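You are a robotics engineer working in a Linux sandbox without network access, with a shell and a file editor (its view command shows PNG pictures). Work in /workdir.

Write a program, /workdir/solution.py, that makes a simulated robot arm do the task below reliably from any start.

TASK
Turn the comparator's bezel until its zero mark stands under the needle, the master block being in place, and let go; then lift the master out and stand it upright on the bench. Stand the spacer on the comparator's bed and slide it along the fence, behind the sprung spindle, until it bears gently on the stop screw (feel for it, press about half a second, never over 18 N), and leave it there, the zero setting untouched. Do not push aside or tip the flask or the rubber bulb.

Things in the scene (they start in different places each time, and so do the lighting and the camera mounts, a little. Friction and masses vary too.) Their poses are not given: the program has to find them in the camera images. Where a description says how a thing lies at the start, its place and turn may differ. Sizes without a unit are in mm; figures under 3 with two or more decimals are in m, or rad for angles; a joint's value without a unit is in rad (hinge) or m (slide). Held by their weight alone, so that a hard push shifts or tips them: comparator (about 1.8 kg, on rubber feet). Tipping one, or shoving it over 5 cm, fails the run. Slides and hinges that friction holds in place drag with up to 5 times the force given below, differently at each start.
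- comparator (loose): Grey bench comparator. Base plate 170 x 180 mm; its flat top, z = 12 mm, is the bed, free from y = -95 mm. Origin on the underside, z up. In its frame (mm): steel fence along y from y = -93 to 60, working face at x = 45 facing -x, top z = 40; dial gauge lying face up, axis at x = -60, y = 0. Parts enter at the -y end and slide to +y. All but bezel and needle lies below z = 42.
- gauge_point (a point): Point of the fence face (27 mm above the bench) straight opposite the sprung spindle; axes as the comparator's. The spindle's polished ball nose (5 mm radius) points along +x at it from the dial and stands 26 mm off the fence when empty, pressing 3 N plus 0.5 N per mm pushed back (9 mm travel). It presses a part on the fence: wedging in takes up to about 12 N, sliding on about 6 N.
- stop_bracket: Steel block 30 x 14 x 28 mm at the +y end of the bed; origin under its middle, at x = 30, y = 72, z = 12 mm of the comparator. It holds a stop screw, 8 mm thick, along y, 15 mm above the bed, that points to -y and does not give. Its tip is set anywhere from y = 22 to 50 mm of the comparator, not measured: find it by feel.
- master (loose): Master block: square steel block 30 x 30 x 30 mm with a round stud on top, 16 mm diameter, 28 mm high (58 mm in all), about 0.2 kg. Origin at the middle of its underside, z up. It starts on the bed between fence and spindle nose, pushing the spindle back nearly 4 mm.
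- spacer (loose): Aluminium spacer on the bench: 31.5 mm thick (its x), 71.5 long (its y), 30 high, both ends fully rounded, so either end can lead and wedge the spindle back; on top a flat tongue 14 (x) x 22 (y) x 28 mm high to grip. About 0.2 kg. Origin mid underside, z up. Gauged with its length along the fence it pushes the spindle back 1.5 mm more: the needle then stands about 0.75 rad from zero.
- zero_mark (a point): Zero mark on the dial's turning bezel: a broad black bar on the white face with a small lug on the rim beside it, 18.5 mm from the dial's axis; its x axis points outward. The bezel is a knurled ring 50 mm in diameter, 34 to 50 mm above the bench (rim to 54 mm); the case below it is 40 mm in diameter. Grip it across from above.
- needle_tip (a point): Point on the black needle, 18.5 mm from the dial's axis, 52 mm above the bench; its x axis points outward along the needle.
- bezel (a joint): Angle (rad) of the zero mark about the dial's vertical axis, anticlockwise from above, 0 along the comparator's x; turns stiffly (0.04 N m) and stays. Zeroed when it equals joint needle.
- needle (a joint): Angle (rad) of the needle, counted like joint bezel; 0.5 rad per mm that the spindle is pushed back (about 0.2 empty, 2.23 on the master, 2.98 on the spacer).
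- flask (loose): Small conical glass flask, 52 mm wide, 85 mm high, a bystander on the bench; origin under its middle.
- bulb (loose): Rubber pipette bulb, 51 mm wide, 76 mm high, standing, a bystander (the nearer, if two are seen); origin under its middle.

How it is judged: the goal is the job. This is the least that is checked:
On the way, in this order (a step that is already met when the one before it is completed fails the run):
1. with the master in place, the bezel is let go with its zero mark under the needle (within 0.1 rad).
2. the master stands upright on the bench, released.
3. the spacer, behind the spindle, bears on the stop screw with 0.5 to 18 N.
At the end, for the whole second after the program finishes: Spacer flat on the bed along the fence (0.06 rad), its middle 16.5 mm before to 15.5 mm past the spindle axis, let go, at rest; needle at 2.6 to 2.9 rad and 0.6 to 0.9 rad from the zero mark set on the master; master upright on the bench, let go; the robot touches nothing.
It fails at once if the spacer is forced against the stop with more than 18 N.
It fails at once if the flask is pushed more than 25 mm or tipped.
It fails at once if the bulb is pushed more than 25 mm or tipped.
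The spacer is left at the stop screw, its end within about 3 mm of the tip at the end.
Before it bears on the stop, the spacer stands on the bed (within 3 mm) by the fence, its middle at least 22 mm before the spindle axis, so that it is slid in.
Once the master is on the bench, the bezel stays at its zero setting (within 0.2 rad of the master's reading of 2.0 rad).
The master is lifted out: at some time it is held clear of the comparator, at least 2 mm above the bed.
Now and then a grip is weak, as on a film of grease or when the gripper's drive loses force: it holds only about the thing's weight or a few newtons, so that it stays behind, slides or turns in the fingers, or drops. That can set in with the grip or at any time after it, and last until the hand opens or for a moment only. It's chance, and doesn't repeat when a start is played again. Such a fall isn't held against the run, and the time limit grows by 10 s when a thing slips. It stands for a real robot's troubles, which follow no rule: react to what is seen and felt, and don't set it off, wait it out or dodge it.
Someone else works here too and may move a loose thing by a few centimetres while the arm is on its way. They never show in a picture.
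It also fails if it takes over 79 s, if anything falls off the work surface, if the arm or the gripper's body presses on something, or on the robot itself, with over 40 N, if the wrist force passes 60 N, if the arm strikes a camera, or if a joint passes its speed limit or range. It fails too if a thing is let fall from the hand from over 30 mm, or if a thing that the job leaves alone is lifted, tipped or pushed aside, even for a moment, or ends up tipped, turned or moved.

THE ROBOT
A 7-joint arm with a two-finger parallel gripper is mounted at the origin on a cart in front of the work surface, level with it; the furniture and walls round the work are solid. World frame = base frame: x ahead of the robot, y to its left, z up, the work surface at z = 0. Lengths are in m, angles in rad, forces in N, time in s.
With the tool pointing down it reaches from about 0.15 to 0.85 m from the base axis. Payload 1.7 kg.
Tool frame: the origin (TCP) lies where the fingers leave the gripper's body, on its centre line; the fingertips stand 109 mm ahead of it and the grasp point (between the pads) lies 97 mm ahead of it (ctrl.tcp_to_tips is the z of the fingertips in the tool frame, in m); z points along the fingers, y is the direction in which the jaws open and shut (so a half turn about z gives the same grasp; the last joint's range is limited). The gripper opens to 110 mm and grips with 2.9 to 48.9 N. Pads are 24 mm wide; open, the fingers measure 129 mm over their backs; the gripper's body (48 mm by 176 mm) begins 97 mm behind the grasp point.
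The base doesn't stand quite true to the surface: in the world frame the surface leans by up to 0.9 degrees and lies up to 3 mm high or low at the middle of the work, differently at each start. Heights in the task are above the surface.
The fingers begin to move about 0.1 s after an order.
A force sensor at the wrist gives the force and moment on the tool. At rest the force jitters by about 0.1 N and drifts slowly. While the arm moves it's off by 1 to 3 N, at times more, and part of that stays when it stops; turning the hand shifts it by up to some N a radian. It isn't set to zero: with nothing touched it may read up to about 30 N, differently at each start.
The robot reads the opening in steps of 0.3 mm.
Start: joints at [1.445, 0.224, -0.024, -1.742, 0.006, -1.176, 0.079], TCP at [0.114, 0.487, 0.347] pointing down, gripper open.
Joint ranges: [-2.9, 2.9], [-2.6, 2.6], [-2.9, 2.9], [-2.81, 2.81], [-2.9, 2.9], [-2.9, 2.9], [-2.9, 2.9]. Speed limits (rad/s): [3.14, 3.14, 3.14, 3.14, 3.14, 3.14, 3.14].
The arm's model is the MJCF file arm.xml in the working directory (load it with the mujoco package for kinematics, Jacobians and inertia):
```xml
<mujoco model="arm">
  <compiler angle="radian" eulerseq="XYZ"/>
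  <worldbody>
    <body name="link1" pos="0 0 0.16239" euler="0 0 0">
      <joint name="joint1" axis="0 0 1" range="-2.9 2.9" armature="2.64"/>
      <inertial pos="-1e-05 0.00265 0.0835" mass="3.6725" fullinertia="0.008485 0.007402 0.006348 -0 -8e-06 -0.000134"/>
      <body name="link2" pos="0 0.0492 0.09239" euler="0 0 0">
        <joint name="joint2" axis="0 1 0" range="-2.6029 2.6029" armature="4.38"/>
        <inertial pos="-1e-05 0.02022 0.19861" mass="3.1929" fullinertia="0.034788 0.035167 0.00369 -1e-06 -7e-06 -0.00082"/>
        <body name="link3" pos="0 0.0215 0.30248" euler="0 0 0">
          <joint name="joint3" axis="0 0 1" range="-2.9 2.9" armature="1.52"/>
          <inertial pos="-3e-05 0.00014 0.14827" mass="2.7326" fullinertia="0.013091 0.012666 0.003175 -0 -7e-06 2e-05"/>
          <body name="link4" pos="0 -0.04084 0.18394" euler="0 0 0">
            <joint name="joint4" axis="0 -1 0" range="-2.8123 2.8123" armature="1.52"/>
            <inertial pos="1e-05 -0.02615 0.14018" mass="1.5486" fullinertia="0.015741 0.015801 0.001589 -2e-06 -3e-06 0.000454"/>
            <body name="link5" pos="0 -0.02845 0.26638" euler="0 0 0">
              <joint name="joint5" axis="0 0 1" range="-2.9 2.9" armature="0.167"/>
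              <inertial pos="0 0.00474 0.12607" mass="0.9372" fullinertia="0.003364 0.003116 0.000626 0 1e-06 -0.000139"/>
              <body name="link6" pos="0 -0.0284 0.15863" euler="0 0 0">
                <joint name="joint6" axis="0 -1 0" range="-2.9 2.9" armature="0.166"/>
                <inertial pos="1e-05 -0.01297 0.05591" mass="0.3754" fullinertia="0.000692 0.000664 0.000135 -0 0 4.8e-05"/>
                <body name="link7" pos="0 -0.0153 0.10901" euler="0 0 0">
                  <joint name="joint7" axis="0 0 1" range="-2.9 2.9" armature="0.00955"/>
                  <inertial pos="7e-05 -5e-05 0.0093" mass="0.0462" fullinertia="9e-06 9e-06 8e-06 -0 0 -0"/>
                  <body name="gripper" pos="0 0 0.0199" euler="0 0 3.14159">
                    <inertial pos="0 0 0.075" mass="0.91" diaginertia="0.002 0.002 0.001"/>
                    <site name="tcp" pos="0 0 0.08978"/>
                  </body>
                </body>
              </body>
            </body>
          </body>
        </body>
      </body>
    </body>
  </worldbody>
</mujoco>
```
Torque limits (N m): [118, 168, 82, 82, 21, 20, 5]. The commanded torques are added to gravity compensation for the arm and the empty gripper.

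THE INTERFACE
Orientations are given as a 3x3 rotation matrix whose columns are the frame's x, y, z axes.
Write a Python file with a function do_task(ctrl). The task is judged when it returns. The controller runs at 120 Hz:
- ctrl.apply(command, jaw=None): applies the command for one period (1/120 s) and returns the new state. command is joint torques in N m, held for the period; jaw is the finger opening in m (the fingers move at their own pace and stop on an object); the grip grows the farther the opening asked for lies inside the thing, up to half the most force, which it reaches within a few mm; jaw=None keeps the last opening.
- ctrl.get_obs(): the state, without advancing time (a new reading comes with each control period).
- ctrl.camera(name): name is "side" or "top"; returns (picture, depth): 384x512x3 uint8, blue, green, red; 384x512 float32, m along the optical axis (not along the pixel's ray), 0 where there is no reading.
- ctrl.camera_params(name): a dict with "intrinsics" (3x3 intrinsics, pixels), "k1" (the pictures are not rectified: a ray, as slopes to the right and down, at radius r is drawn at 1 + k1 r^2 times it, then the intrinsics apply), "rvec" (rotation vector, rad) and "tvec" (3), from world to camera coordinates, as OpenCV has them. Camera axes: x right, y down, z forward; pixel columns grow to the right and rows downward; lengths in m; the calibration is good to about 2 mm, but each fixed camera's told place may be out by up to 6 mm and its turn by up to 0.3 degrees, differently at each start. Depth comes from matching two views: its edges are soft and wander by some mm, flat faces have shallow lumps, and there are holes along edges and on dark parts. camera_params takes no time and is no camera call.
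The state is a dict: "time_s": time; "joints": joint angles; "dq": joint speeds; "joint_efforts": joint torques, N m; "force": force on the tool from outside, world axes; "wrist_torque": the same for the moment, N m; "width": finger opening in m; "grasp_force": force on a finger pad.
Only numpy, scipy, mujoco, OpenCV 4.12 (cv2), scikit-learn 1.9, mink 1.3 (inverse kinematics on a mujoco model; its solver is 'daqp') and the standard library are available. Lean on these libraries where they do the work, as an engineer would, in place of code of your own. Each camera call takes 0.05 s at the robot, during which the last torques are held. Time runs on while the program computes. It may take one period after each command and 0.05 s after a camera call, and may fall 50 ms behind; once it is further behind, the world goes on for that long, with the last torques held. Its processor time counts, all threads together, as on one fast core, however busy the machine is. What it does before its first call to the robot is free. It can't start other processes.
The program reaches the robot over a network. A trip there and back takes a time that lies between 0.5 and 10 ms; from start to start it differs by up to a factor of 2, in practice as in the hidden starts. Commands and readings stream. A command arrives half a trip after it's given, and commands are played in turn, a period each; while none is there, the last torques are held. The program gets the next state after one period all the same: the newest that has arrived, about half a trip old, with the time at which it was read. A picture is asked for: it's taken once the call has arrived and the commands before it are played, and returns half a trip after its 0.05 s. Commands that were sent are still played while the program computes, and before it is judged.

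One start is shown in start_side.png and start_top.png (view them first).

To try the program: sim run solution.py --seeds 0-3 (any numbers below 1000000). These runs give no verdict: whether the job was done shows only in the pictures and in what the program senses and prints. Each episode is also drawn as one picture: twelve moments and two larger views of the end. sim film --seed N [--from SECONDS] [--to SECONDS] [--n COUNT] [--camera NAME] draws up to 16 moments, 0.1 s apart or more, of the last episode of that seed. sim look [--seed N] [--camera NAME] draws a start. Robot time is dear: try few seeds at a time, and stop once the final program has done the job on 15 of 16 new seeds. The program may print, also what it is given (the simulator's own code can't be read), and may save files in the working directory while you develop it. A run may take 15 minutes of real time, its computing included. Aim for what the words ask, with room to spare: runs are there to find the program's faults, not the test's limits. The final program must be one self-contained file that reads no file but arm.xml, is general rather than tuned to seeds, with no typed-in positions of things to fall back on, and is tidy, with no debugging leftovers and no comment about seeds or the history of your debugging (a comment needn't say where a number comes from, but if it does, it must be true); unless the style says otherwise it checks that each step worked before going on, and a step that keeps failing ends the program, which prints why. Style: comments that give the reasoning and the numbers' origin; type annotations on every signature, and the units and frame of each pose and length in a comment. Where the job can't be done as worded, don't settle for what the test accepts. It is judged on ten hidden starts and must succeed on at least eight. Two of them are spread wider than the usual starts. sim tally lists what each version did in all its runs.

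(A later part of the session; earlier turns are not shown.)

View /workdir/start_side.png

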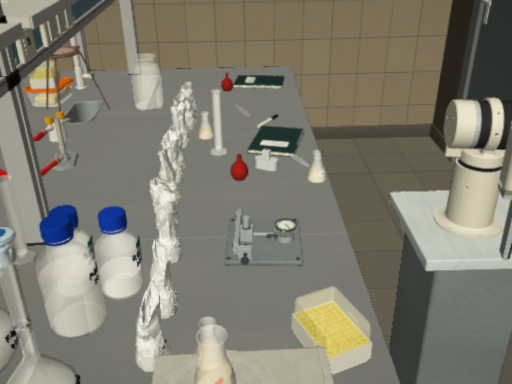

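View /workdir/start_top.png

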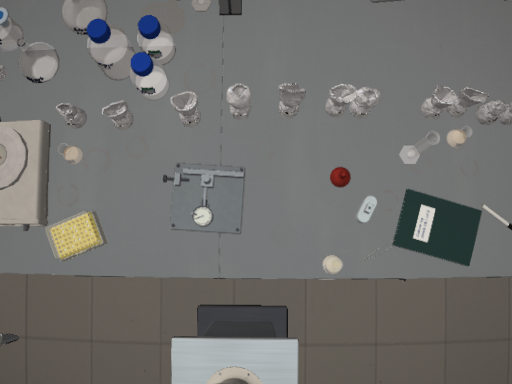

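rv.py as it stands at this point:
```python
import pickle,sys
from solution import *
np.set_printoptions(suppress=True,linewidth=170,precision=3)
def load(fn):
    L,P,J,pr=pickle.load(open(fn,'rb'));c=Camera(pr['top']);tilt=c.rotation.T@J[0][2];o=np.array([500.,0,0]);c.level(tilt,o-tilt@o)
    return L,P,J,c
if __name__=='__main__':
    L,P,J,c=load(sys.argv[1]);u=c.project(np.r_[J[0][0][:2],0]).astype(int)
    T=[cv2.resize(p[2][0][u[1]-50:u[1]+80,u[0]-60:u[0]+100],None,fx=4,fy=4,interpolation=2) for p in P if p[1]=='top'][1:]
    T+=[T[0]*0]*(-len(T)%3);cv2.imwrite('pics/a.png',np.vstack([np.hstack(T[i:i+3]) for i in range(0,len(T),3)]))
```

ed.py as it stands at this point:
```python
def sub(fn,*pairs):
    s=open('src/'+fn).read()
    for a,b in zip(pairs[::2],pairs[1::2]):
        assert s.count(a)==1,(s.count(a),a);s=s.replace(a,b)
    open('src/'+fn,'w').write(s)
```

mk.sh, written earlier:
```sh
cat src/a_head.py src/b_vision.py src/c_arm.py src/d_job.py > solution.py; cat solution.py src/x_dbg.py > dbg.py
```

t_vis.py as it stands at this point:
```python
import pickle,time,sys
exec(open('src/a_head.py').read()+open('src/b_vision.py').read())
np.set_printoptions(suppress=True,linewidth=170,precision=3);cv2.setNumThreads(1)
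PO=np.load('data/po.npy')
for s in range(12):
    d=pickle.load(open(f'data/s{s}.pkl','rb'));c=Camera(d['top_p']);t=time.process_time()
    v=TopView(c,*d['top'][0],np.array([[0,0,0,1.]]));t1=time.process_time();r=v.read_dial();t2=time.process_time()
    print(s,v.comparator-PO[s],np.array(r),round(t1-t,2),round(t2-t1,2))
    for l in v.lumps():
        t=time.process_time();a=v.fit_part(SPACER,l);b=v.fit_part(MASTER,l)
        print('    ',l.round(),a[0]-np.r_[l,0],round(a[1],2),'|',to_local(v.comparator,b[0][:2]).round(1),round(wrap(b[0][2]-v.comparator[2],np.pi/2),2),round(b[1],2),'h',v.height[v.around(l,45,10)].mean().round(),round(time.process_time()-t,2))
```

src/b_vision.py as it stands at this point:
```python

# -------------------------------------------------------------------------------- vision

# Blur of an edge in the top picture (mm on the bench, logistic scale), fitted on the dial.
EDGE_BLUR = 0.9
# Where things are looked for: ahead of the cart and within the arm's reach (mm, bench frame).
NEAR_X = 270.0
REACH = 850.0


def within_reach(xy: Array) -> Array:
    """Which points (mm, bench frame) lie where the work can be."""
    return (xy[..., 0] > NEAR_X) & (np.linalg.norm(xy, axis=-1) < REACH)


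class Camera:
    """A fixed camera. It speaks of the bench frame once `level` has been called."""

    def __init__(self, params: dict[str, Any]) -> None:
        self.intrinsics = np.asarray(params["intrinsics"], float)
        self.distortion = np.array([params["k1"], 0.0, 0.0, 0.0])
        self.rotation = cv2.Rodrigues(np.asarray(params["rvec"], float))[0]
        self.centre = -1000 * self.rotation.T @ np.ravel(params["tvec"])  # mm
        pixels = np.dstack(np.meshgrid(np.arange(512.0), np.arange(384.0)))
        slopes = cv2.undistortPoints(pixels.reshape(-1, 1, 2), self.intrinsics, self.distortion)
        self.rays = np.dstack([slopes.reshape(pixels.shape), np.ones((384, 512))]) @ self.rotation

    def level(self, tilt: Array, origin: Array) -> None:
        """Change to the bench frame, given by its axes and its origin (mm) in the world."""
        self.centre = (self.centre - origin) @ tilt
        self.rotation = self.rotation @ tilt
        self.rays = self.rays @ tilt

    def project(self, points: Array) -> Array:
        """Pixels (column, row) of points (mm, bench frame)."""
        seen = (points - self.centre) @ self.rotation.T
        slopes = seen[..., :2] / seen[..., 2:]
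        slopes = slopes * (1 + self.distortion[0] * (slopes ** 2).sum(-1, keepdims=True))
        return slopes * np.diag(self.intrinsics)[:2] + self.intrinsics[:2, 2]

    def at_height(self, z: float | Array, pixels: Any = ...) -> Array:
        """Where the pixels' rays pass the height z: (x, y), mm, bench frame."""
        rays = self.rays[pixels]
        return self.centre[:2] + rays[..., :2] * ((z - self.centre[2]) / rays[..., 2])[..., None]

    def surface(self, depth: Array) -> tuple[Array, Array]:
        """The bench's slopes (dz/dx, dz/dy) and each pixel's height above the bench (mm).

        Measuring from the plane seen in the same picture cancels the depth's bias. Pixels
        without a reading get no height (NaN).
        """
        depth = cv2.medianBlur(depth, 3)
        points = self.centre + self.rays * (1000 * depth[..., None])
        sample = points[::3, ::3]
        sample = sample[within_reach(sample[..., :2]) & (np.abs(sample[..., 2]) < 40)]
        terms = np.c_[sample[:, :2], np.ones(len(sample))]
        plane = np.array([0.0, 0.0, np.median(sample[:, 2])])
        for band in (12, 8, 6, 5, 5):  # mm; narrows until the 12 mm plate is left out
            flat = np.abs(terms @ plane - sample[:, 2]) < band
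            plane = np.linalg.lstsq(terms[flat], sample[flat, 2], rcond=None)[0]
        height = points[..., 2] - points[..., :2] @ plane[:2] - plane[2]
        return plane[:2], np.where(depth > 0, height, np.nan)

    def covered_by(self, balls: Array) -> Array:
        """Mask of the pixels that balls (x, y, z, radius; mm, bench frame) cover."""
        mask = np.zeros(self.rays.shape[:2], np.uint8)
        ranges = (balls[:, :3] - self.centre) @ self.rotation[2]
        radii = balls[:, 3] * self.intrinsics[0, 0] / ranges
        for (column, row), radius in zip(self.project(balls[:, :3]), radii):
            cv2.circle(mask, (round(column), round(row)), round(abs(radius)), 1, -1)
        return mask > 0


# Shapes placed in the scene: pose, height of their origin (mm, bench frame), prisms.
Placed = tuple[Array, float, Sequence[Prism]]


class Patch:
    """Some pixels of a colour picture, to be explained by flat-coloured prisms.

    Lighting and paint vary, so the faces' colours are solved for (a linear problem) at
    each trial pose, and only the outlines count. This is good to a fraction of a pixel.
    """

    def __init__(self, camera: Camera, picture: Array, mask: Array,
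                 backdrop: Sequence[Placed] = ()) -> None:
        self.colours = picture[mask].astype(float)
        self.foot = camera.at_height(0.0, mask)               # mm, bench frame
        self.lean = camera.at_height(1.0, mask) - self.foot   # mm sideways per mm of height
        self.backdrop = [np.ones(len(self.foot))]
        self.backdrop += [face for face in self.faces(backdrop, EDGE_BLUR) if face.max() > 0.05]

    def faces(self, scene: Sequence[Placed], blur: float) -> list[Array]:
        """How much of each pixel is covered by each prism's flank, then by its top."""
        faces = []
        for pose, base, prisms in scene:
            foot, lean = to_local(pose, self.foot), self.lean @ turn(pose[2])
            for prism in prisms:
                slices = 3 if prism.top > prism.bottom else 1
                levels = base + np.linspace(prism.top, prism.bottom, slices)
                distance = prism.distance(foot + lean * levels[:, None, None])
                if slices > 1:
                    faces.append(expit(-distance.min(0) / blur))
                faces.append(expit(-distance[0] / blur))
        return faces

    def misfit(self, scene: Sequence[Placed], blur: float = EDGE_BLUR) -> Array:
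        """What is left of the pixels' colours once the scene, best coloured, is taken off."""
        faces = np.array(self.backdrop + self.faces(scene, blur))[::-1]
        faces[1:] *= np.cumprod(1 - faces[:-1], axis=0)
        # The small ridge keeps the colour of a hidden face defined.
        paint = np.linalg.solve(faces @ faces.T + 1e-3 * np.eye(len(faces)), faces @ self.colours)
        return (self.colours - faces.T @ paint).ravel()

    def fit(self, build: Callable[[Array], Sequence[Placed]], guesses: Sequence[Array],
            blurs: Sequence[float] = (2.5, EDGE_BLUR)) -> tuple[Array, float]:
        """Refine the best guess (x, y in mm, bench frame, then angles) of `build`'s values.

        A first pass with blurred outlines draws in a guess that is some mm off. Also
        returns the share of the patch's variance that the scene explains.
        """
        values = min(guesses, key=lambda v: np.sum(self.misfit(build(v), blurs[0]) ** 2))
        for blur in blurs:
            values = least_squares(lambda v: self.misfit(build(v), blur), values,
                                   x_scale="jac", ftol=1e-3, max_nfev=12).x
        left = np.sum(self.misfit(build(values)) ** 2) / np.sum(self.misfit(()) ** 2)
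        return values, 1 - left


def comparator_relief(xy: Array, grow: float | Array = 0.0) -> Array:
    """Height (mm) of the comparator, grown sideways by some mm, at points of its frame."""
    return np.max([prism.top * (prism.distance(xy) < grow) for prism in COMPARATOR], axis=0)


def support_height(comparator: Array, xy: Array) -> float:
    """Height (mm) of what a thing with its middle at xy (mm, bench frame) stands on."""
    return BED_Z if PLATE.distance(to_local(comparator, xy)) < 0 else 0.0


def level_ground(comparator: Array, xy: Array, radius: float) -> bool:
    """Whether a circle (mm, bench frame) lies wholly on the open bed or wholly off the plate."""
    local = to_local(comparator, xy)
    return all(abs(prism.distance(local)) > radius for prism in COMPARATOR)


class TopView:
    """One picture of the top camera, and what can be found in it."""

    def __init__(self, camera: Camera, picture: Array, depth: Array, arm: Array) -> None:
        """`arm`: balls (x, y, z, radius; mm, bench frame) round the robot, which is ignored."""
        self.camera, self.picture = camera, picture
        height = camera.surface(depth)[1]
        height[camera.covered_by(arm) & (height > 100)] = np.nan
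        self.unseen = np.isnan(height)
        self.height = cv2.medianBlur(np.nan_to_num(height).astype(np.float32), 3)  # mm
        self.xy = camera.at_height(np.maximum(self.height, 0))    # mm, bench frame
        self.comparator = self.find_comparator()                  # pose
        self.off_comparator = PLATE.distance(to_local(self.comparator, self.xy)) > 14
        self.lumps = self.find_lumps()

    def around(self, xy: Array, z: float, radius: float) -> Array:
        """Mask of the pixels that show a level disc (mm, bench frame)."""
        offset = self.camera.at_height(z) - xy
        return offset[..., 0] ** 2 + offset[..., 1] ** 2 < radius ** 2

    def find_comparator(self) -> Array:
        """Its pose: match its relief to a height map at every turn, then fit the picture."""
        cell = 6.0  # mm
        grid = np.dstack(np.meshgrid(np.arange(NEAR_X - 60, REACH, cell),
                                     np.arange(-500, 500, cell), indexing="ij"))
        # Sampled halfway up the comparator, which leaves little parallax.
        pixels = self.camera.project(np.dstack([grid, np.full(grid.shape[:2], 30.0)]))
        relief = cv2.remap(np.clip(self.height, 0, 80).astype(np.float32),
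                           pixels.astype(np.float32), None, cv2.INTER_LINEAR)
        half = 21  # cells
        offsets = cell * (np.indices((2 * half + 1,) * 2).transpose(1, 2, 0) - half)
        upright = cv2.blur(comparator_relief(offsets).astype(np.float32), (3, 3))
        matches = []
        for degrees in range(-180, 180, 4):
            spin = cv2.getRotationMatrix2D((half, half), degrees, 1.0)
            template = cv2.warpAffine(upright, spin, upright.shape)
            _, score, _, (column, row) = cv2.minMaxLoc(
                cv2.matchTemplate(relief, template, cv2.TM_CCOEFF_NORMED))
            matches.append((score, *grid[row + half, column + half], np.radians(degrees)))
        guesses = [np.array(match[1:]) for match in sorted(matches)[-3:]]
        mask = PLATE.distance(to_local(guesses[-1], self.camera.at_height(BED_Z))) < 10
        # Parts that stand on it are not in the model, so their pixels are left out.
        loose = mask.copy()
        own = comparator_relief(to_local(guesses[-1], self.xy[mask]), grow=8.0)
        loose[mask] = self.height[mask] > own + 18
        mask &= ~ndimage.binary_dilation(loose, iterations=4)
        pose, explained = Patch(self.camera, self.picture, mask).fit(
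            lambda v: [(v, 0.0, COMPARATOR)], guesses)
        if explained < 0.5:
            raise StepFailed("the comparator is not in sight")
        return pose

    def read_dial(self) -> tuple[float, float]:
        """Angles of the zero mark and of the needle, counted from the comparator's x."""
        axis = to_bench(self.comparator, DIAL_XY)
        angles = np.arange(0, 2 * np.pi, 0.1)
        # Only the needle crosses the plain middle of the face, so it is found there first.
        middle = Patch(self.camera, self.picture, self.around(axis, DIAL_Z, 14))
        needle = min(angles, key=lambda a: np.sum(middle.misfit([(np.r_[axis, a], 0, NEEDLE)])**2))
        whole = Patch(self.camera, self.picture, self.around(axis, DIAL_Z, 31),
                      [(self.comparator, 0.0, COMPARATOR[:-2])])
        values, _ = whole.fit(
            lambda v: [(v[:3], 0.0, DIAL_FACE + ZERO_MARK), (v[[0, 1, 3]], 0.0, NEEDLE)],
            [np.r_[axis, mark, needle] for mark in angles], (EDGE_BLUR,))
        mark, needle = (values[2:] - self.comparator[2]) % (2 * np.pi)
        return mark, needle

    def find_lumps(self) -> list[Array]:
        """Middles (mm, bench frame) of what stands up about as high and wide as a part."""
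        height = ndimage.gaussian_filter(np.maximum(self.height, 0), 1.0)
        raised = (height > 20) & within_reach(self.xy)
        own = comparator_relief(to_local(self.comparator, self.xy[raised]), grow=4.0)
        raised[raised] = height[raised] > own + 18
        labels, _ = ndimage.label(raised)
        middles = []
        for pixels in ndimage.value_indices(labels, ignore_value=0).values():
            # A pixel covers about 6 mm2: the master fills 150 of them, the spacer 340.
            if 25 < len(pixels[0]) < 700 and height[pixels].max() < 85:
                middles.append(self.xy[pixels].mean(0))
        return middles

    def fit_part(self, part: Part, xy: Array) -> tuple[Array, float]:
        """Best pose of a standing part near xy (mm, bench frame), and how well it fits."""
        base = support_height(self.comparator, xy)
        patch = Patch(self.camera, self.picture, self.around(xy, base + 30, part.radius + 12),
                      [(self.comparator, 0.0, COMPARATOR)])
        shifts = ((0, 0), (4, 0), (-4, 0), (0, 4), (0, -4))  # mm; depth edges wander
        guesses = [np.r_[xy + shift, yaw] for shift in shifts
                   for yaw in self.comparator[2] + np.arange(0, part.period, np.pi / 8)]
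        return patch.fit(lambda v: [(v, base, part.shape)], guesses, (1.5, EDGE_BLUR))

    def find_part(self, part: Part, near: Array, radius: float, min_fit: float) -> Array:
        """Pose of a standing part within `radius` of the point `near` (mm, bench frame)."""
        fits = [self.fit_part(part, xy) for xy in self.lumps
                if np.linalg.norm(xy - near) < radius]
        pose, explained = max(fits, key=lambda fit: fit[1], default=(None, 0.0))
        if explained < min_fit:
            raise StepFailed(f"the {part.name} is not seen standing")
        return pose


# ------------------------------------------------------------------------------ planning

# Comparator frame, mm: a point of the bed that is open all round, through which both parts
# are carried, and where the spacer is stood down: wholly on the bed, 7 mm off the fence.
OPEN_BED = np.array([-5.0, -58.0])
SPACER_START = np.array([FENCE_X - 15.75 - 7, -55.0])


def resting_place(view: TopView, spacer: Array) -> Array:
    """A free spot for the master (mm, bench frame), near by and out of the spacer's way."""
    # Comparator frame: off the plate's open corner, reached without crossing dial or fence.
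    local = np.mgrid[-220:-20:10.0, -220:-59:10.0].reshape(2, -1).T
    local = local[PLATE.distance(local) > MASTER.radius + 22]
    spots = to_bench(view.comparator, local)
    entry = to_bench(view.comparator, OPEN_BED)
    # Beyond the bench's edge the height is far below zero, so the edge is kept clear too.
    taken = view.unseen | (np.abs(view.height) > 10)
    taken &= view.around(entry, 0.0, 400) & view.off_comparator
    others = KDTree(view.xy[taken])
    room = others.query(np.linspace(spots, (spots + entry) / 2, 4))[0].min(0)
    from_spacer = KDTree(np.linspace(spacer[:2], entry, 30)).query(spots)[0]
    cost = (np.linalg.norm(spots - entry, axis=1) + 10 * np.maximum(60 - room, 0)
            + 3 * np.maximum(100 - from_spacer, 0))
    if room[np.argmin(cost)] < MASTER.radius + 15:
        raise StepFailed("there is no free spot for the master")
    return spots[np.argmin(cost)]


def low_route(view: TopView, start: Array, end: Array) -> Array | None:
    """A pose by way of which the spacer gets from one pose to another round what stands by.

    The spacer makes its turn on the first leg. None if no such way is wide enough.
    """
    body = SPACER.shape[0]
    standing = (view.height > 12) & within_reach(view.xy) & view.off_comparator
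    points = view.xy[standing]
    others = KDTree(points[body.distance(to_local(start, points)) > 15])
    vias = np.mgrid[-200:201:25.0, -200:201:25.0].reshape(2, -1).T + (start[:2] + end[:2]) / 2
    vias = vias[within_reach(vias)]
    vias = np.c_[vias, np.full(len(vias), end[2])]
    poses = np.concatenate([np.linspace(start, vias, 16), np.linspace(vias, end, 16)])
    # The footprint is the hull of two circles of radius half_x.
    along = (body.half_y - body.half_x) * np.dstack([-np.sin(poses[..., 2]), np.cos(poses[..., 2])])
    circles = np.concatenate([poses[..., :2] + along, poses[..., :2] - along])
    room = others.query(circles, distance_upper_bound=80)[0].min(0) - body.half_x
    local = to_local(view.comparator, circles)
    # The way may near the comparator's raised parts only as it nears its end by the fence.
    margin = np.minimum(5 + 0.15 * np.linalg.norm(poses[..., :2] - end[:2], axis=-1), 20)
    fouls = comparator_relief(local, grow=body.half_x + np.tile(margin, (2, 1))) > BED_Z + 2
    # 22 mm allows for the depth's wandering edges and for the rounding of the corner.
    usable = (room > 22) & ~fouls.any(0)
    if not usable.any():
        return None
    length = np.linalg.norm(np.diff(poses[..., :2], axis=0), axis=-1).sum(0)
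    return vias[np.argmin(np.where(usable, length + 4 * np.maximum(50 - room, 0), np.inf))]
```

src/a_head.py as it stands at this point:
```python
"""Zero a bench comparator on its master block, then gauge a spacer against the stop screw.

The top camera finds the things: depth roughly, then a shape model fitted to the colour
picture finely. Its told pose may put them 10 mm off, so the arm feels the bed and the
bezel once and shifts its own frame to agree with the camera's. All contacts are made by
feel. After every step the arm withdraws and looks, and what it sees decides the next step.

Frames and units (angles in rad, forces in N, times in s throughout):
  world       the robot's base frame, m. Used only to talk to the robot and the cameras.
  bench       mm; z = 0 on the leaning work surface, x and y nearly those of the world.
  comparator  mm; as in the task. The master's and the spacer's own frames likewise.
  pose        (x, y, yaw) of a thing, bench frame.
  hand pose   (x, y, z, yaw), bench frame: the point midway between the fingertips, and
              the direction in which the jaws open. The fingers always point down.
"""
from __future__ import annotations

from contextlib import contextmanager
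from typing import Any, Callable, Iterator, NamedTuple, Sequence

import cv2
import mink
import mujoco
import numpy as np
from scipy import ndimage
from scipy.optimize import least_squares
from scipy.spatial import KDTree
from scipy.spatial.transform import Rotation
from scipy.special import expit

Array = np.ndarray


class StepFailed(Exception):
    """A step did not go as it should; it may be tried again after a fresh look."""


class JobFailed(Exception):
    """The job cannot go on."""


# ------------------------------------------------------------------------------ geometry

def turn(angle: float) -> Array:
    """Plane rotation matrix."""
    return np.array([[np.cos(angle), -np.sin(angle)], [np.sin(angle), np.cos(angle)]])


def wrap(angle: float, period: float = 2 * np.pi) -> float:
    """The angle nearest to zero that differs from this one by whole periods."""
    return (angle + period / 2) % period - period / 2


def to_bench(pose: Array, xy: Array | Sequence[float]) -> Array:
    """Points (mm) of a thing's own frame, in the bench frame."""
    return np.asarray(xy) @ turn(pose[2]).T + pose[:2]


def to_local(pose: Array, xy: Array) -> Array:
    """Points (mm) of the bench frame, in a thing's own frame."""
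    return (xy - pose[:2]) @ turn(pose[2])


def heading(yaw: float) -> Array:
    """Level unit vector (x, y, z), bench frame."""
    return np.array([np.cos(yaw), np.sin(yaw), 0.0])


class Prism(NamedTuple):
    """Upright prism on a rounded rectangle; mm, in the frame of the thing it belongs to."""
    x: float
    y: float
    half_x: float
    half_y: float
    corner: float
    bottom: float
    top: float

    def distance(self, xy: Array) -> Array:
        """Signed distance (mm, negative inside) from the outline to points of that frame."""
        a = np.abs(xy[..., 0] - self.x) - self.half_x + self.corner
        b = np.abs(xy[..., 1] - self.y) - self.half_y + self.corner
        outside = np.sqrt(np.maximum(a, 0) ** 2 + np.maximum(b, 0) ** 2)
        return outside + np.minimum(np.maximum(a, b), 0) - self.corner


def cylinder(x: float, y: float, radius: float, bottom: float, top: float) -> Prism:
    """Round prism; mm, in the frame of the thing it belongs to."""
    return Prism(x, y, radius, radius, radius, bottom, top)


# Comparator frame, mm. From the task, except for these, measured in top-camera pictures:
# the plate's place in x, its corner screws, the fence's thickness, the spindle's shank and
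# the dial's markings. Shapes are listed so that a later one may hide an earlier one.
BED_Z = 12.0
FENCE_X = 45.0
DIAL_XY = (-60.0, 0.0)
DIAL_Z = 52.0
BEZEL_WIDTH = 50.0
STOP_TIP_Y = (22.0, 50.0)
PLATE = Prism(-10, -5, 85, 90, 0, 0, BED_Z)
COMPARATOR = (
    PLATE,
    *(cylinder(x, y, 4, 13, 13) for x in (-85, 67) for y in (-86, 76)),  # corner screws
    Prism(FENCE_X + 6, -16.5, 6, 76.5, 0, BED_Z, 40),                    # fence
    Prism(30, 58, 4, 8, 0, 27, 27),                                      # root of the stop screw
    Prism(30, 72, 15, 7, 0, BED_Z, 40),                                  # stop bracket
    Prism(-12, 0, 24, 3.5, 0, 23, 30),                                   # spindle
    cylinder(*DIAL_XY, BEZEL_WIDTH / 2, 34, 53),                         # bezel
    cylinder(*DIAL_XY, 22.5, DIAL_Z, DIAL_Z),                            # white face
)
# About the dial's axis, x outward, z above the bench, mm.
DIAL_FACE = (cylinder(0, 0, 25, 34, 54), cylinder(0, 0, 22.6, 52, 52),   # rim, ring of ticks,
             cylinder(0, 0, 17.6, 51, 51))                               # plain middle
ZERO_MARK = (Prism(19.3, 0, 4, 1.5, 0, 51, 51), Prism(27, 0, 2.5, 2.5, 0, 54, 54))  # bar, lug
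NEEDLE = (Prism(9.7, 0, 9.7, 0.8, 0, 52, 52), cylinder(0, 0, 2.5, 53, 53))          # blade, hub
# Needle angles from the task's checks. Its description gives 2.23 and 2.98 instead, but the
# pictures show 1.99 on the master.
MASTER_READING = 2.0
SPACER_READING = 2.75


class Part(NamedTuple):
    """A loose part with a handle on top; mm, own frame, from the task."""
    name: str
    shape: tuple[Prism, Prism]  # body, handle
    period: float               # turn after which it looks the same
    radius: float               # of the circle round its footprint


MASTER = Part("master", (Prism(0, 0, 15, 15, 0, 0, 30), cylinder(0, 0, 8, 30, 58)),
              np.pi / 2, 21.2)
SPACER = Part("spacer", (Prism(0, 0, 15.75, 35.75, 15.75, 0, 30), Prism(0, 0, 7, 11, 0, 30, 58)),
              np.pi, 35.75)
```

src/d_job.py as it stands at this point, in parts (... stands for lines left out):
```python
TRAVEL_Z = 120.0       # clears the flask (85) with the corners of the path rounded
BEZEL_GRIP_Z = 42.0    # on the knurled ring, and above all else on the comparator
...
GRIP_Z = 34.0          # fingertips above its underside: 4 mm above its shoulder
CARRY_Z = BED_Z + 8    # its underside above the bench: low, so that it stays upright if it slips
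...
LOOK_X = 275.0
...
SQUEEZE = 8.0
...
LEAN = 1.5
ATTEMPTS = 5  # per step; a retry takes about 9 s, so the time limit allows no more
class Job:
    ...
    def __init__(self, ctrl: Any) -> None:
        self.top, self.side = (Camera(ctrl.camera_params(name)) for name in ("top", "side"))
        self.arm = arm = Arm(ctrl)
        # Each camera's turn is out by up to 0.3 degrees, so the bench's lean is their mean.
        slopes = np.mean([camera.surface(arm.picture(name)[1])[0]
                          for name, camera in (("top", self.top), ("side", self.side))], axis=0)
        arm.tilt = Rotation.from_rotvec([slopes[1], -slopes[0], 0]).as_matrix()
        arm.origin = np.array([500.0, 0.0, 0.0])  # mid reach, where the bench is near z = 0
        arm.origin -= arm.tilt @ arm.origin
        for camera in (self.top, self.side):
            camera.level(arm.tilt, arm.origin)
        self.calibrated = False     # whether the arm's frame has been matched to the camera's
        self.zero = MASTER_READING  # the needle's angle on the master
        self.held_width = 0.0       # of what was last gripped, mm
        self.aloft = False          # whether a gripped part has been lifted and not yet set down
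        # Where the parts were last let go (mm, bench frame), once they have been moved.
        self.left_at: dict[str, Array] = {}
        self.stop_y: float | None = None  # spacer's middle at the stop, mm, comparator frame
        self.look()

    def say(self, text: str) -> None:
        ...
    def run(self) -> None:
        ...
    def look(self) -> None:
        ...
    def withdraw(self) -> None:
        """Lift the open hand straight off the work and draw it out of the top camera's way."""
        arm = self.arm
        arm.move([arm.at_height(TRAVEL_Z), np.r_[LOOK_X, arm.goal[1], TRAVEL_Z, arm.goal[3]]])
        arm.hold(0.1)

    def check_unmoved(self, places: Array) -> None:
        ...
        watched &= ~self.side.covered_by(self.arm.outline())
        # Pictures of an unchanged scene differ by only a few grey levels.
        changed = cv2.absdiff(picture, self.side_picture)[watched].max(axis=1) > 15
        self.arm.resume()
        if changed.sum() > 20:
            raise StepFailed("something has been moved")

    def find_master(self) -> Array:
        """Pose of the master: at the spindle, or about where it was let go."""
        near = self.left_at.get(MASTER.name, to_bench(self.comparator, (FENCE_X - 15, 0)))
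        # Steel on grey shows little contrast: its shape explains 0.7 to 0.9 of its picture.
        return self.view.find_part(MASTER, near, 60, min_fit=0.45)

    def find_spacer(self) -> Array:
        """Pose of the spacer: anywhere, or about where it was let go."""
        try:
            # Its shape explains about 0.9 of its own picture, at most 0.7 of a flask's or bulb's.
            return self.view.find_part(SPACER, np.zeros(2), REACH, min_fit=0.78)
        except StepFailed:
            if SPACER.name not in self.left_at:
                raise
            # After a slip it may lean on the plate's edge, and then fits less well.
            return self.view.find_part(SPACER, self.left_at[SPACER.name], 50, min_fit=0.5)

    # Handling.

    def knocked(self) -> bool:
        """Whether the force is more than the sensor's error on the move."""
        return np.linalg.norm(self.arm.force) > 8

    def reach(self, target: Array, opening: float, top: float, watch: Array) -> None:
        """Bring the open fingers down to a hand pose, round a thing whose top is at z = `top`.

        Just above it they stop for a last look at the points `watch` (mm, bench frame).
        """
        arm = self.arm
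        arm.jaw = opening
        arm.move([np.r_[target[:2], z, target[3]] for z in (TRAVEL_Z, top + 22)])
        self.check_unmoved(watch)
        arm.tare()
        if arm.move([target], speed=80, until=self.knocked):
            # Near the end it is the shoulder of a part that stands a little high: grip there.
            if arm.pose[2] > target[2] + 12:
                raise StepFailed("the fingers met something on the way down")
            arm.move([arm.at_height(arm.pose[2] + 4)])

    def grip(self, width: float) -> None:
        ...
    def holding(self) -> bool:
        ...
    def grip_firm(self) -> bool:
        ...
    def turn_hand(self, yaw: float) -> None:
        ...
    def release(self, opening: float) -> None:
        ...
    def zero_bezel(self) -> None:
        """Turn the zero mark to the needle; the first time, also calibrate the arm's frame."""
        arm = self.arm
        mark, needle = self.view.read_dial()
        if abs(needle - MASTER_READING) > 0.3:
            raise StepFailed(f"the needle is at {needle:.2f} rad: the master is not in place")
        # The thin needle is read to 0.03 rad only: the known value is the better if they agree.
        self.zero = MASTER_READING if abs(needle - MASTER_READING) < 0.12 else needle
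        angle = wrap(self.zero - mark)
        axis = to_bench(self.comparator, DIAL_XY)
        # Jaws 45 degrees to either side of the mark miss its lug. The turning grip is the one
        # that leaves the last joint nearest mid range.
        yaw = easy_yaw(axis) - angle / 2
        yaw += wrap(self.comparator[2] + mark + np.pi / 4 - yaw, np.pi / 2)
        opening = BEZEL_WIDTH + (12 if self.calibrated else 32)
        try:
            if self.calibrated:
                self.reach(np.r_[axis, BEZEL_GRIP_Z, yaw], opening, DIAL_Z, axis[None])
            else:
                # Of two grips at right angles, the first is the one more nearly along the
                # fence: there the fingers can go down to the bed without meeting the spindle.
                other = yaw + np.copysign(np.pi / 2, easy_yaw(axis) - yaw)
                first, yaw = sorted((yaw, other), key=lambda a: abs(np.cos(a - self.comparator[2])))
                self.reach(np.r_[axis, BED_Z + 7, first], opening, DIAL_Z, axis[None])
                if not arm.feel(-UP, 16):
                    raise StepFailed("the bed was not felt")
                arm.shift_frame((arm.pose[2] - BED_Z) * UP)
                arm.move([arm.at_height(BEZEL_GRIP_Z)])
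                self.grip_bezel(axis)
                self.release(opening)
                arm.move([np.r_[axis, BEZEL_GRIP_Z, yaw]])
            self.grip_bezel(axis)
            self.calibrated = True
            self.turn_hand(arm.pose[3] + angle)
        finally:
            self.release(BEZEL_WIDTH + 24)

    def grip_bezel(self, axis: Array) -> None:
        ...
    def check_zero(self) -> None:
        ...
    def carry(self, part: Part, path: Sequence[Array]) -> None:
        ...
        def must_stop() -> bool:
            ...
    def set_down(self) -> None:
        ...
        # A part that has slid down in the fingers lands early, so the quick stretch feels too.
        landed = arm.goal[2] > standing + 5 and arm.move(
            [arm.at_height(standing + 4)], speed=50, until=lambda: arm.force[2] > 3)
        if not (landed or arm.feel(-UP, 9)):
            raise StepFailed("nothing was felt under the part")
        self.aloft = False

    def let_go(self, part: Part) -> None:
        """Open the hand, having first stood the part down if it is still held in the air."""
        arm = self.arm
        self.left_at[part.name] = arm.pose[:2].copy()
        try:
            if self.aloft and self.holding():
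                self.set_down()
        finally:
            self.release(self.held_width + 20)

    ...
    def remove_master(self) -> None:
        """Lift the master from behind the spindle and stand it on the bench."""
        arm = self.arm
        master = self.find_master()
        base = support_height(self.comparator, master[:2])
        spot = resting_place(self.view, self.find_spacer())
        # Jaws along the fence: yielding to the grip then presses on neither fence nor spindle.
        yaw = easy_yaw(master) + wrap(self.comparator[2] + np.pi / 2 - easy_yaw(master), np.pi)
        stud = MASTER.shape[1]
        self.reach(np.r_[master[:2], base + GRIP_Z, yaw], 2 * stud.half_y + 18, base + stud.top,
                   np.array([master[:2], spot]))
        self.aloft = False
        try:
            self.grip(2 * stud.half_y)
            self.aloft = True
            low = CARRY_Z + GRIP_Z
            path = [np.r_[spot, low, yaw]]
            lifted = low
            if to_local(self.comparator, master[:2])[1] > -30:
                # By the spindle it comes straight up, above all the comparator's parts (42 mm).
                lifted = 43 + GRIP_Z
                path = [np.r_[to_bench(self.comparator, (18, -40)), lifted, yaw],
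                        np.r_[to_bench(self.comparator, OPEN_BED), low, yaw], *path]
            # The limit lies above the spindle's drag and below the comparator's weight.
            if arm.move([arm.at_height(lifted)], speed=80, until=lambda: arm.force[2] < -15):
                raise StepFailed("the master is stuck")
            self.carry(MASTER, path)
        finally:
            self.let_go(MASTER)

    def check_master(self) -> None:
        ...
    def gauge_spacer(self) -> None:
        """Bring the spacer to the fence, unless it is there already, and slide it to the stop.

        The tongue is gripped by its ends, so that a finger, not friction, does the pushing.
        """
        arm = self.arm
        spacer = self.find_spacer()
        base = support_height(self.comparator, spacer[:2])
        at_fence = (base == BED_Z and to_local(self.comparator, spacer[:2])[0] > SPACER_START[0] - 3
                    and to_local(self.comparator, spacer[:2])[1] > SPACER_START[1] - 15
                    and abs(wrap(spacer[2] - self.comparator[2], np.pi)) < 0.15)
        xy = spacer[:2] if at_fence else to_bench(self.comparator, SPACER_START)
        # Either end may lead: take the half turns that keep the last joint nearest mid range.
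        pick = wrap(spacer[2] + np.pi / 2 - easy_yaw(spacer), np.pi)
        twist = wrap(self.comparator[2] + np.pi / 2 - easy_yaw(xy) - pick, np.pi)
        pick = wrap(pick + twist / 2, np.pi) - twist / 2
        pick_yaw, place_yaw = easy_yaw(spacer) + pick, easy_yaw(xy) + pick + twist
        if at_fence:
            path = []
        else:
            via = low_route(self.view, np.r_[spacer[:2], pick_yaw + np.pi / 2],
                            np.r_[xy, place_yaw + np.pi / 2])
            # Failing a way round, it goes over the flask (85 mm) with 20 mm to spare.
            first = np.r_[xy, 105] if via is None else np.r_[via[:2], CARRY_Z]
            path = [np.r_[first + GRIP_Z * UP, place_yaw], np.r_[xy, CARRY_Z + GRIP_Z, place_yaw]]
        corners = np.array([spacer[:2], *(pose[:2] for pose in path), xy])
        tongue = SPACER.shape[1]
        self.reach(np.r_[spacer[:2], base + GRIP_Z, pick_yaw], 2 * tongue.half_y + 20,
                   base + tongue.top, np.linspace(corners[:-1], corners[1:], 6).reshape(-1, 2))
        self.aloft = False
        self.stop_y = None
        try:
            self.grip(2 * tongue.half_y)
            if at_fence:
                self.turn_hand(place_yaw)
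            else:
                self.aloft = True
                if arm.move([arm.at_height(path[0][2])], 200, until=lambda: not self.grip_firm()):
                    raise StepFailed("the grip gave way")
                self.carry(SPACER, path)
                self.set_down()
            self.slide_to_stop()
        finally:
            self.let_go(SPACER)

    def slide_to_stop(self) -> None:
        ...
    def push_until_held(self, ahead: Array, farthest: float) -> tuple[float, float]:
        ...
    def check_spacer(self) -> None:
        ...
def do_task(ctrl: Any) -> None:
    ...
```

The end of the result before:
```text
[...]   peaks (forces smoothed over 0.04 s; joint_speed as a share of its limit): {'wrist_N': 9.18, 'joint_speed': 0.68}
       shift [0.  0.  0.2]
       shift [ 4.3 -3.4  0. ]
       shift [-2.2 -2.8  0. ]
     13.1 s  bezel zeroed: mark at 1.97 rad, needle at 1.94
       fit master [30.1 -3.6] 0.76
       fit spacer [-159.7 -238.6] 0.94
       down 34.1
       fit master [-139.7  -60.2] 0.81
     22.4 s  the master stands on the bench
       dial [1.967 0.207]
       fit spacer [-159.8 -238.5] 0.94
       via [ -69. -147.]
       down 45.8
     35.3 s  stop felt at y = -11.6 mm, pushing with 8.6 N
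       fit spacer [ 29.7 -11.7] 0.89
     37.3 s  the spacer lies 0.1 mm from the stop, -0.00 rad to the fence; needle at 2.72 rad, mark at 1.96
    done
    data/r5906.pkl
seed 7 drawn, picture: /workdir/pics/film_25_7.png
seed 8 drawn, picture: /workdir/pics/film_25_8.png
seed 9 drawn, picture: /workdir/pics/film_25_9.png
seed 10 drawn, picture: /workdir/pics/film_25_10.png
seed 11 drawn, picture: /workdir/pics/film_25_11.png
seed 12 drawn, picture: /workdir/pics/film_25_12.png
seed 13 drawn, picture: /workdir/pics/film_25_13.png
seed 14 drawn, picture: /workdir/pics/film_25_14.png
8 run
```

```bash
cd /workdir; cat > t.py <<'E'
from rv import *
L,P,J,c=load('data/r9183.pkl');p=[p for p in P if p[1]=='top'][-1]
v=TopView(c,*p[2],p[3]);h=cv2.applyColorMap(np.clip((v.height+10)*3,0,255).astype(np.uint8),2)
cv2.imwrite('pics/a.png',cv2.resize(np.hstack([p[2][0][130:270,310:450],h[130:270,310:450]]),None,fx=5,fy=5,interpolation=2))
E
python t.py
```

View /workdir/pics/a.png

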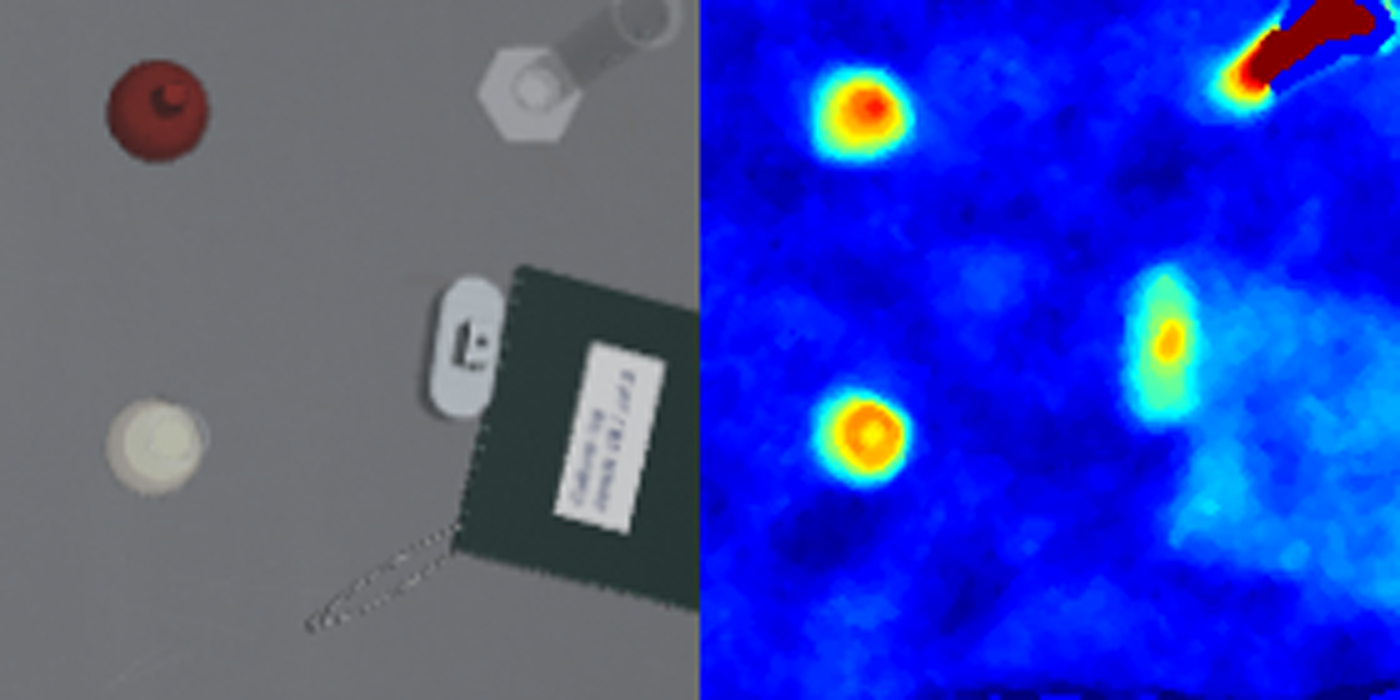

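```bash
cd /workdir; python - <<'E'
from ed import sub
s=open('src/b_vision.py').read()
i=s.index('    def find_lumps');j=s.index('# ------------------------------------------------------------------------------ planning')
s=s[:i]+'''    def find_lumps(self) -> Array:
        """Peaks (x, y; mm, bench frame) of what stands up about as high and wide as a part."""
        height = np.maximum(self.height, 0)
        own = ~self.off_comparator
        height[own] -= comparator_relief(to_local(self.comparator, self.xy[own]))
        # A pixel is about 2.5 mm. Peaks keep close neighbours apart where outlines would merge.
        smooth = ndimage.gaussian_filter(height, 3.0)
        peaks = (smooth == ndimage.maximum_filter(smooth, 11)) & (smooth > 18) & (smooth < 65)
        narrow = ndimage.uniform_filter((height > 25).astype(float), 41) < 0.5
        return self.camera.at_height(self.height[peaks & narrow & within_reach(self.xy)],
                                     peaks & narrow & within_reach(self.xy))

    def fit_part(self, part: Part, xy: Array) -> tuple[Array, float]:
        """Best pose of a standing part near xy (mm, bench frame), and how well it fits."""
        base = support_height(self.comparator, xy)
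        mask = self.around(xy, base + 30, part.radius + 12)
        # The parts are no darker than the bench, so dark neighbours are toned down.
        floor = (0.75 * np.median(self.picture[mask], axis=0)).astype(np.uint8)
        patch = Patch(self.camera, np.maximum(self.picture, floor), mask,
                      [(self.comparator, 0.0, COMPARATOR)])
        shifts = np.mgrid[-5:6:5, -5:6:5].reshape(2, -1).T  # mm; the depth's peaks wander
        guesses = [np.r_[xy + shift, yaw] for shift in shifts
                   for yaw in self.comparator[2] + np.arange(0, part.period, np.pi / 8)]
        return patch.fit(lambda v: [(v, base, part.shape)], guesses, (1.5, EDGE_BLUR))

    def find_part(self, part: Part, near: Array, radius: float,
                  unlike: Part | None = None) -> Array:
        """Pose of a standing part within `radius` of the point `near` (mm, bench frame).

        Lumps that the shape `unlike` explains as well or better are passed over.
        """
        fits = [(*self.fit_part(part, xy), xy) for xy in self.lumps
                if np.linalg.norm(xy - near) < radius]
        for pose, explained, xy in sorted(fits, key=lambda fit: -fit[1]):
            # In the open a part's shape explains 0.7 to 0.95; neighbours take from that.
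            if explained > 0.45 and (unlike is None or explained > self.fit_part(unlike, xy)[1]):
                return pose
        raise StepFailed(f"the {part.name} is not seen standing")


'''+s[j:]
s=s.replace('''        return self.camera.at_height(self.height[peaks & narrow & within_reach(self.xy)],
                                     peaks & narrow & within_reach(self.xy))''','''        return self.xy[peaks & narrow & within_reach(self.xy)]''')
s=s.replace('(view.height > 12) & within','(view.height > 17) & within').replace('# 22 mm allows','# 24 mm allows').replace('room > 22','room > 24')
open('src/b_vision.py','w').write(s)
sub('a_head.py','''              np.pi, 35.75)
''','''              np.pi, 35.75)
# A rough likeness of flask and bulb, so that neither is taken for the spacer.
BYSTANDER = Part("bystander", (cylinder(0, 0, 24, 15, 25), cylinder(0, 0, 10, 25, 50)),
                 np.pi / 8, SPACER.radius)
''')
s=open('src/d_job.py').read()
i=s.index('    def find_master');j=s.index('    # Handling.')
s=s[:i]+'''    def find_master(self) -> Array:
        """Pose of the master, looked for within 60 mm of where it was last known to be."""
        return self.view.find_part(MASTER, to_bench(self.comparator, self.master_at), 60)

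    def find_spacer(self) -> Array:
        """Pose of the spacer, wherever it is."""
        return self.view.find_part(SPACER, np.zeros(2), REACH, unlike=BYSTANDER)

'''+s[j:]
open('src/d_job.py','w').write(s)
sub('d_job.py','''        # Where the parts were last let go (mm, bench frame), once they have been moved.
        self.left_at: dict[str, Array] = {}
''','''        self.master_at = np.array([FENCE_X - 15, 0.0])  # last known place, mm, comparator frame
''','def let_go(self, part: Part)','def let_go(self)','''        arm = self.arm
        self.left_at[part.name] = arm.pose[:2].copy()
''','','''            self.let_go(MASTER)''','''            self.master_at = to_local(self.comparator, arm.pose[:2])
            self.let_go()''','self.let_go(SPACER)','self.let_go()','(12 if self.calibrated else 32)','(12 if self.calibrated else 38)')
E
sh mk.sh; cat > t.py <<'E'
from rv import *
import glob,time
for fn in sorted(glob.glob('data/r*.pkl')):
    L,P,J,c=load(fn);print(fn)
    for p in [p for p in P if p[1]=='top'][1:5]:
        v=TopView(c,*p[2],p[3]);t=time.process_time();s=v.find_part(SPACER,np.zeros(2),REACH,BYSTANDER);t=time.process_time()-t
        f=sorted([(round(float(v.fit_part(SPACER,l)[1]),2),round(float(v.fit_part(BYSTANDER,l)[1]),2),round(np.linalg.norm(l-s[:2]))) for l in v.lumps])[::-1]
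        ms=[(v.fit_part(MASTER,l),l) for l in v.lumps if np.linalg.norm(to_local(v.comparator,l)-[-40,-60])<150]
        print('  ',len(f),round(t,2),to_local(v.comparator,s[:2]).round(1),f[:3],[(to_local(v.comparator,m[0][:2]).round(1).tolist(),round(float(m[1]),2),round(np.linalg.norm(l-m[0][:2]))) for m,l in ms])
    pr=pickle.load(open(fn,'rb'))[3];sc=Camera(pr['side']);tilt=Camera(pr['top']).rotation.T@J[0][2];o=np.array([500.,0,0]);sc.level(tilt,o-tilt@o)
    S=[p for p in P if p[1]=='side'];h=S[-2];w=sc.covered_by(np.array([[*h[3][:14,:2].mean(0),25,55]]))&~sc.covered_by(h[3])
    print('   change',w.sum(),[(cv2.absdiff(h[2][0],S[1][2][0])[w].max(1)>k).sum() for k in (6,10,15)])
E
OMP_NUM_THREADS=1 OPENBLAS_NUM_THREADS=1 python t.py
```

```text
data/r2453.pkl
   5 0.21 [ 107.1 -380. ] [(0.96, 0.36, 0), (0.7, 0.84, 727), (0.63, 0.97, 133)] [([30.0, -0.7], 0.75, 3)]
   5 0.21 [ 106.9 -380. ] [(0.96, 0.36, 1), (0.69, 0.84, 720), (0.63, 0.97, 137)] [([30.0, -0.7], 0.76, 4)]
   5 0.2 [ 106.9 -380. ] [(0.96, 0.36, 3), (0.62, 0.97, 138), (0.54, 0.84, 728)] [([-90.8, -130.3], 0.89, 3)]
   6 0.27 [ 29.5 -13.6] [(0.93, 0.39, 4), (0.7, 0.84, 351), (0.63, 0.97, 322)] [([29.6, -18.2], 0.15, 6), ([-90.7, -130.3], 0.88, 3)]
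   change 1014 [np.int64(0), np.int64(0), np.int64(0)]
data/r2767.pkl
   6 0.23 [ -87.7 -249.1] [(0.96, 0.38, 2), (0.67, 0.89, 180), (0.67, 0.85, 609)] [([30.3, -4.8], 0.84, 1)]
   6 0.25 [ -87.6 -249.2] [(0.96, 0.38, 5), (0.68, 0.85, 626), (0.67, 0.89, 173)] [([30.3, -4.9], 0.84, 1)]
   6 0.25 [ -76.1 -238.1] [(0.96, 0.35, 1), (0.77, 0.73, 349), (0.67, 0.89, 187)] [([-140.4, -89.7], 0.9, 8)]
   5 0.22 [29.7 -6.3] [(0.94, 0.43, 4), (0.67, 0.89, 438), (0.56, 0.85, 358)] [([35.3, -5.7], 0.15, 7), ([-140.3, -89.8], 0.9, 7)]
   change 1110 [np.int64(472), np.int64(424), np.int64(371)]
data/r2796.pkl
   5 0.2 [ -38.3 -194.2] [(0.95, 0.39, 3), (0.7, 0.84, 631), (0.66, 0.92, 147)] [([30.2, -3.2], 0.8, 2), ([-40.8, -190.9], 0.31, 7)]
   5 0.2 [ -38.7 -193.7] [(0.95, 0.39, 4), (0.69, 0.83, 644), (0.65, 0.92, 160)] [([30.1, -2.8], 0.8, 6), ([-28.5, -204.6], 0.33, 11)]
   5 0.18 [ -38.7 -193.7] [(0.95, 0.39, 7), (0.7, 0.84, 633), (0.66, 0.92, 161)] [([30.1, -2.5], 0.81, 7), ([-28.3, -204.7], 0.38, 8)]
   6 0.22 [ -38.7 -193.8] [(0.95, 0.38, 1), (0.78, 0.33, 267), (0.69, 0.83, 639)] [([-41.2, -190.5], 0.29, 6), ([-140.0, -60.7], 0.87, 2)]
   change 1053 [np.int64(0), np.int64(0), np.int64(0)]
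data/r4048.pkl
   5 0.2 [ -63.1 -255.6] [(0.93, 0.39, 5), (0.69, 0.9, 265), (0.54, 0.74, 709)] [([30.1, -0.5], 0.86, 3)]
   5 0.22 [ -63.1 -255.6] [(0.93, 0.4, 5), (0.69, 0.9, 263), (0.63, 0.73, 688)] [([30.0, -0.5], 0.86, 3)]
   5 0.22 [ -63.1 -255.6] [(0.93, 0.4, 2), (0.69, 0.9, 263), (0.64, 0.74, 702)] [([-139.6, -59.5], 0.93, 2)]
   5 0.24 [29.4  0.7] [(0.91, 0.42, 1), (0.69, 0.9, 281), (0.63, 0.73, 443)] [([35.1, -3.9], 0.12, 7), ([-139.5, -59.5], 0.94, 2)]
   change 1063 [np.int64(16), np.int64(15), np.int64(8)]
data/r57.pkl
   5 0.21 [ 125.2 -298.3] [(0.95, 0.3, 5), (0.66, 0.88, 725), (0.62, 0.93, 262)] [([30.2, -5.0], 0.82, 1)]
   8 0.36 [ 124.9 -298.3] [(0.95, 0.3, 7), (0.66, 0.89, 722), (0.63, 0.93, 268)] [([30.1, -4.8], 0.81, 3)]
   6 0.21 [ 124.9 -298.2] [(0.95, 0.3, 4), (0.63, 0.93, 274), (0.61, 0.87, 743)] [([-140.0, -59.4], 0.83, 4)]
   6 0.25 [29.6 -6.6] [(0.94, 0.41, 3), (0.66, 0.88, 420), (0.63, 0.93, 247)] [([29.4, 0.9], 0.17, 5), ([-140.0, -59.3], 0.83, 5)]
   change 999 [np.int64(0), np.int64(0), np.int64(0)]
data/r5906.pkl
   6 0.28 [-160.1 -238.4] [(0.94, 0.33, 4), (0.68, 0.93, 159), (0.66, 0.9, 619)] [([29.9, -3.4], 0.76, 2)]
   5 0.22 [-159.7 -238.6] [(0.94, 0.34, 2), (0.68, 0.93, 149), (0.67, 0.9, 617)] [([30.1, -3.5], 0.76, 2)]
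   5 0.21 [-159.8 -238.5] [(0.94, 0.33, 4), (0.68, 0.93, 153), (0.65, 0.89, 622)] [([-135.9, -57.0], 0.47, 8)]
   5 0.21 [ 29.6 -11.7] [(0.92, 0.38, 2), (0.68, 0.93, 417), (0.64, 0.89, 335)] [([28.8, -17.3], 0.16, 5), ([-139.7, -60.2], 0.81, 5)]
   change 1090 [np.int64(0), np.int64(0), np.int64(0)]
data/r5984.pkl
   5 0.2 [  -9.4 -281.2] [(0.96, 0.37, 2), (0.68, 0.83, 630), (0.65, 0.9, 152)] [([30.1, -6.1], 0.83, 1)]
   5 0.19 [  -9.8 -281.1] [(0.96, 0.37, 1), (0.69, 0.83, 637), (0.65, 0.9, 161)] [([30.0, -6.0], 0.83, 3)]
   5 0.19 [ -10. -281.] [(0.96, 0.38, 5), (0.69, 0.83, 637), (0.66, 0.9, 157)] [([-110.6, -139.4], 0.9, 3)]
   5 0.19 [29.5  1.8] [(0.93, 0.4, 1), (0.69, 0.83, 359), (0.65, 0.89, 335)] [([29.6, -2.5], 0.13, 5), ([-110.6, -139.5], 0.9, 2)]
   change 1087 [np.int64(0), np.int64(0), np.int64(0)]
data/r6238.pkl
   5 0.21 [ -87.3 -180.7] [(0.95, 0.41, 6), (0.68, 0.88, 181), (0.66, 0.85, 576)] [([30.3, -0.9], 0.71, 7), ([-86.7, -181.8], 0.23, 7)]
   5 0.21 [ -87.4 -180.6] [(0.95, 0.41, 5), (0.67, 0.88, 179), (0.65, 0.86, 572)] [([30.2, -0.9], 0.71, 10), ([-92.1, -179.7], 0.25, 7)]
   6 0.24 [ -87.4 -180.5] [(0.95, 0.41, 5), (0.68, 0.88, 185), (0.65, 0.85, 577)] [([-21.0, 19.5], -0.01, 13), ([-92.1, -179.7], 0.25, 7), ([-139.8, -60.4], 0.79, 2)]
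   5 0.21 [29.8 -5.5] [(0.91, 0.36, 6), (0.68, 0.88, 350), (0.66, 0.85, 402)] [([29.5, -10.8], 0.16, 4), ([-139.6, -60.4], 0.79, 2)]
   change 1212 [np.int64(17), np.int64(16), np.int64(10)]
data/r7489.pkl
   5 0.23 [ -14.9 -395.6] [(0.93, 0.33, 0), (0.66, 0.84, 683), (0.65, 0.93, 200)] [([30.2, -4.8], 0.74, 3)]
   5 0.23 [ -14.6 -395.7] [(0.93, 0.33, 4), (0.66, 0.84, 679), (0.65, 0.93, 200)] [([30.1, -4.9], 0.74, 7)]
   5 0.15 [ -14.6 -395.8] [(0.93, 0.33, 4), (0.66, 0.84, 679), (0.65, 0.93, 206)] [([-110.3, -139.1], 0.8, 2)]
   6 0.21 [29.3  0. ] [(0.91, 0.39, 6), (0.66, 0.84, 290), (0.65, 0.93, 363)] [([30.7, -4.3], 0.22, 4), ([-110.3, -139.1], 0.8, 1)]
   change 994 [np.int64(0), np.int64(0), np.int64(0)]
data/r7704.pkl
   5 0.18 [ 161.5 -237.3] [(0.96, 0.33, 5), (0.69, 0.87, 187), (0.65, 0.89, 746)] [([30.0, -6.8], 0.84, 2), ([-18.1, -192.0], 0.82, 3)]
   6 0.21 [ 161.3 -237.3] [(0.96, 0.27, 8), (0.69, 0.87, 182), (0.66, 0.89, 749)] [([30.0, -6.7], 0.84, 4), ([-18.2, -192.0], 0.82, 5)]
   5 0.17 [ 161.3 -237.3] [(0.96, 0.33, 5), (0.69, 0.87, 186), (0.66, 0.89, 752)] [([-18.2, -191.9], 0.82, 2), ([-100.1, -139.8], 0.8, 3)]
   5 0.2 [29.5 -4.3] [(0.95, 0.43, 3), (0.69, 0.87, 195), (0.66, 0.89, 497)] [([28.9, -9.6], 0.15, 7), ([-18.3, -191.9], 0.82, 2), ([-100.2, -139.8], 0.8, 1)]
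   change 924 [np.int64(0), np.int64(0), np.int64(0)]
data/r9183.pkl
   5 0.23 [  16.1 -360.8] [(0.96, 0.32, 3), (0.67, 0.87, 808), (0.64, 0.95, 135)] [([30.3, -0.4], 0.85, 0)]
   5 0.19 [  16.1 -360.8] [(0.96, 0.32, 5), (0.68, 0.88, 803), (0.64, 0.95, 142)] [([30.3, -0.4], 0.85, 2)]
   5 0.2 [   3.5 -390. ] [(0.86, 0.26, 2), (0.68, 0.88, 831), (0.64, 0.95, 156)] [([-100.1, -140.0], 0.92, 5)]
   5 0.19 [   3.5 -389.9] [(0.86, 0.25, 5), (0.67, 0.87, 839), (0.64, 0.95, 159)] [([-100.1, -140.0], 0.92, 7)]
   change 1373 [np.int64(0), np.int64(0), np.int64(0)]
data/r9648.pkl
   5 0.21 [-239.8 -236.7] [(0.92, 0.31, 3), (0.66, 0.9, 90), (0.59, 0.81, 720)] [([30.1, -0.7], 0.72, 5)]
   6 0.24 [-239.9 -236.6] [(0.92, 0.31, 2), (0.66, 0.9, 92), (0.58, 0.81, 719)] [([30.1, -0.7], 0.72, 5)]
   6 0.24 [-260.7 -243.7] [(0.94, 0.31, 3), (0.66, 0.91, 114), (0.59, 0.8, 738)] []
   5 0.22 [ 29.8 -11.8] [(0.91, 0.38, 10), (0.66, 0.9, 306), (0.59, 0.81, 405)] [([28.9, 7.3], 0.31, 9), ([-39.9, -210.4], 0.81, 2)]
   change 1123 [np.int64(548), np.int64(489), np.int64(434)]
```

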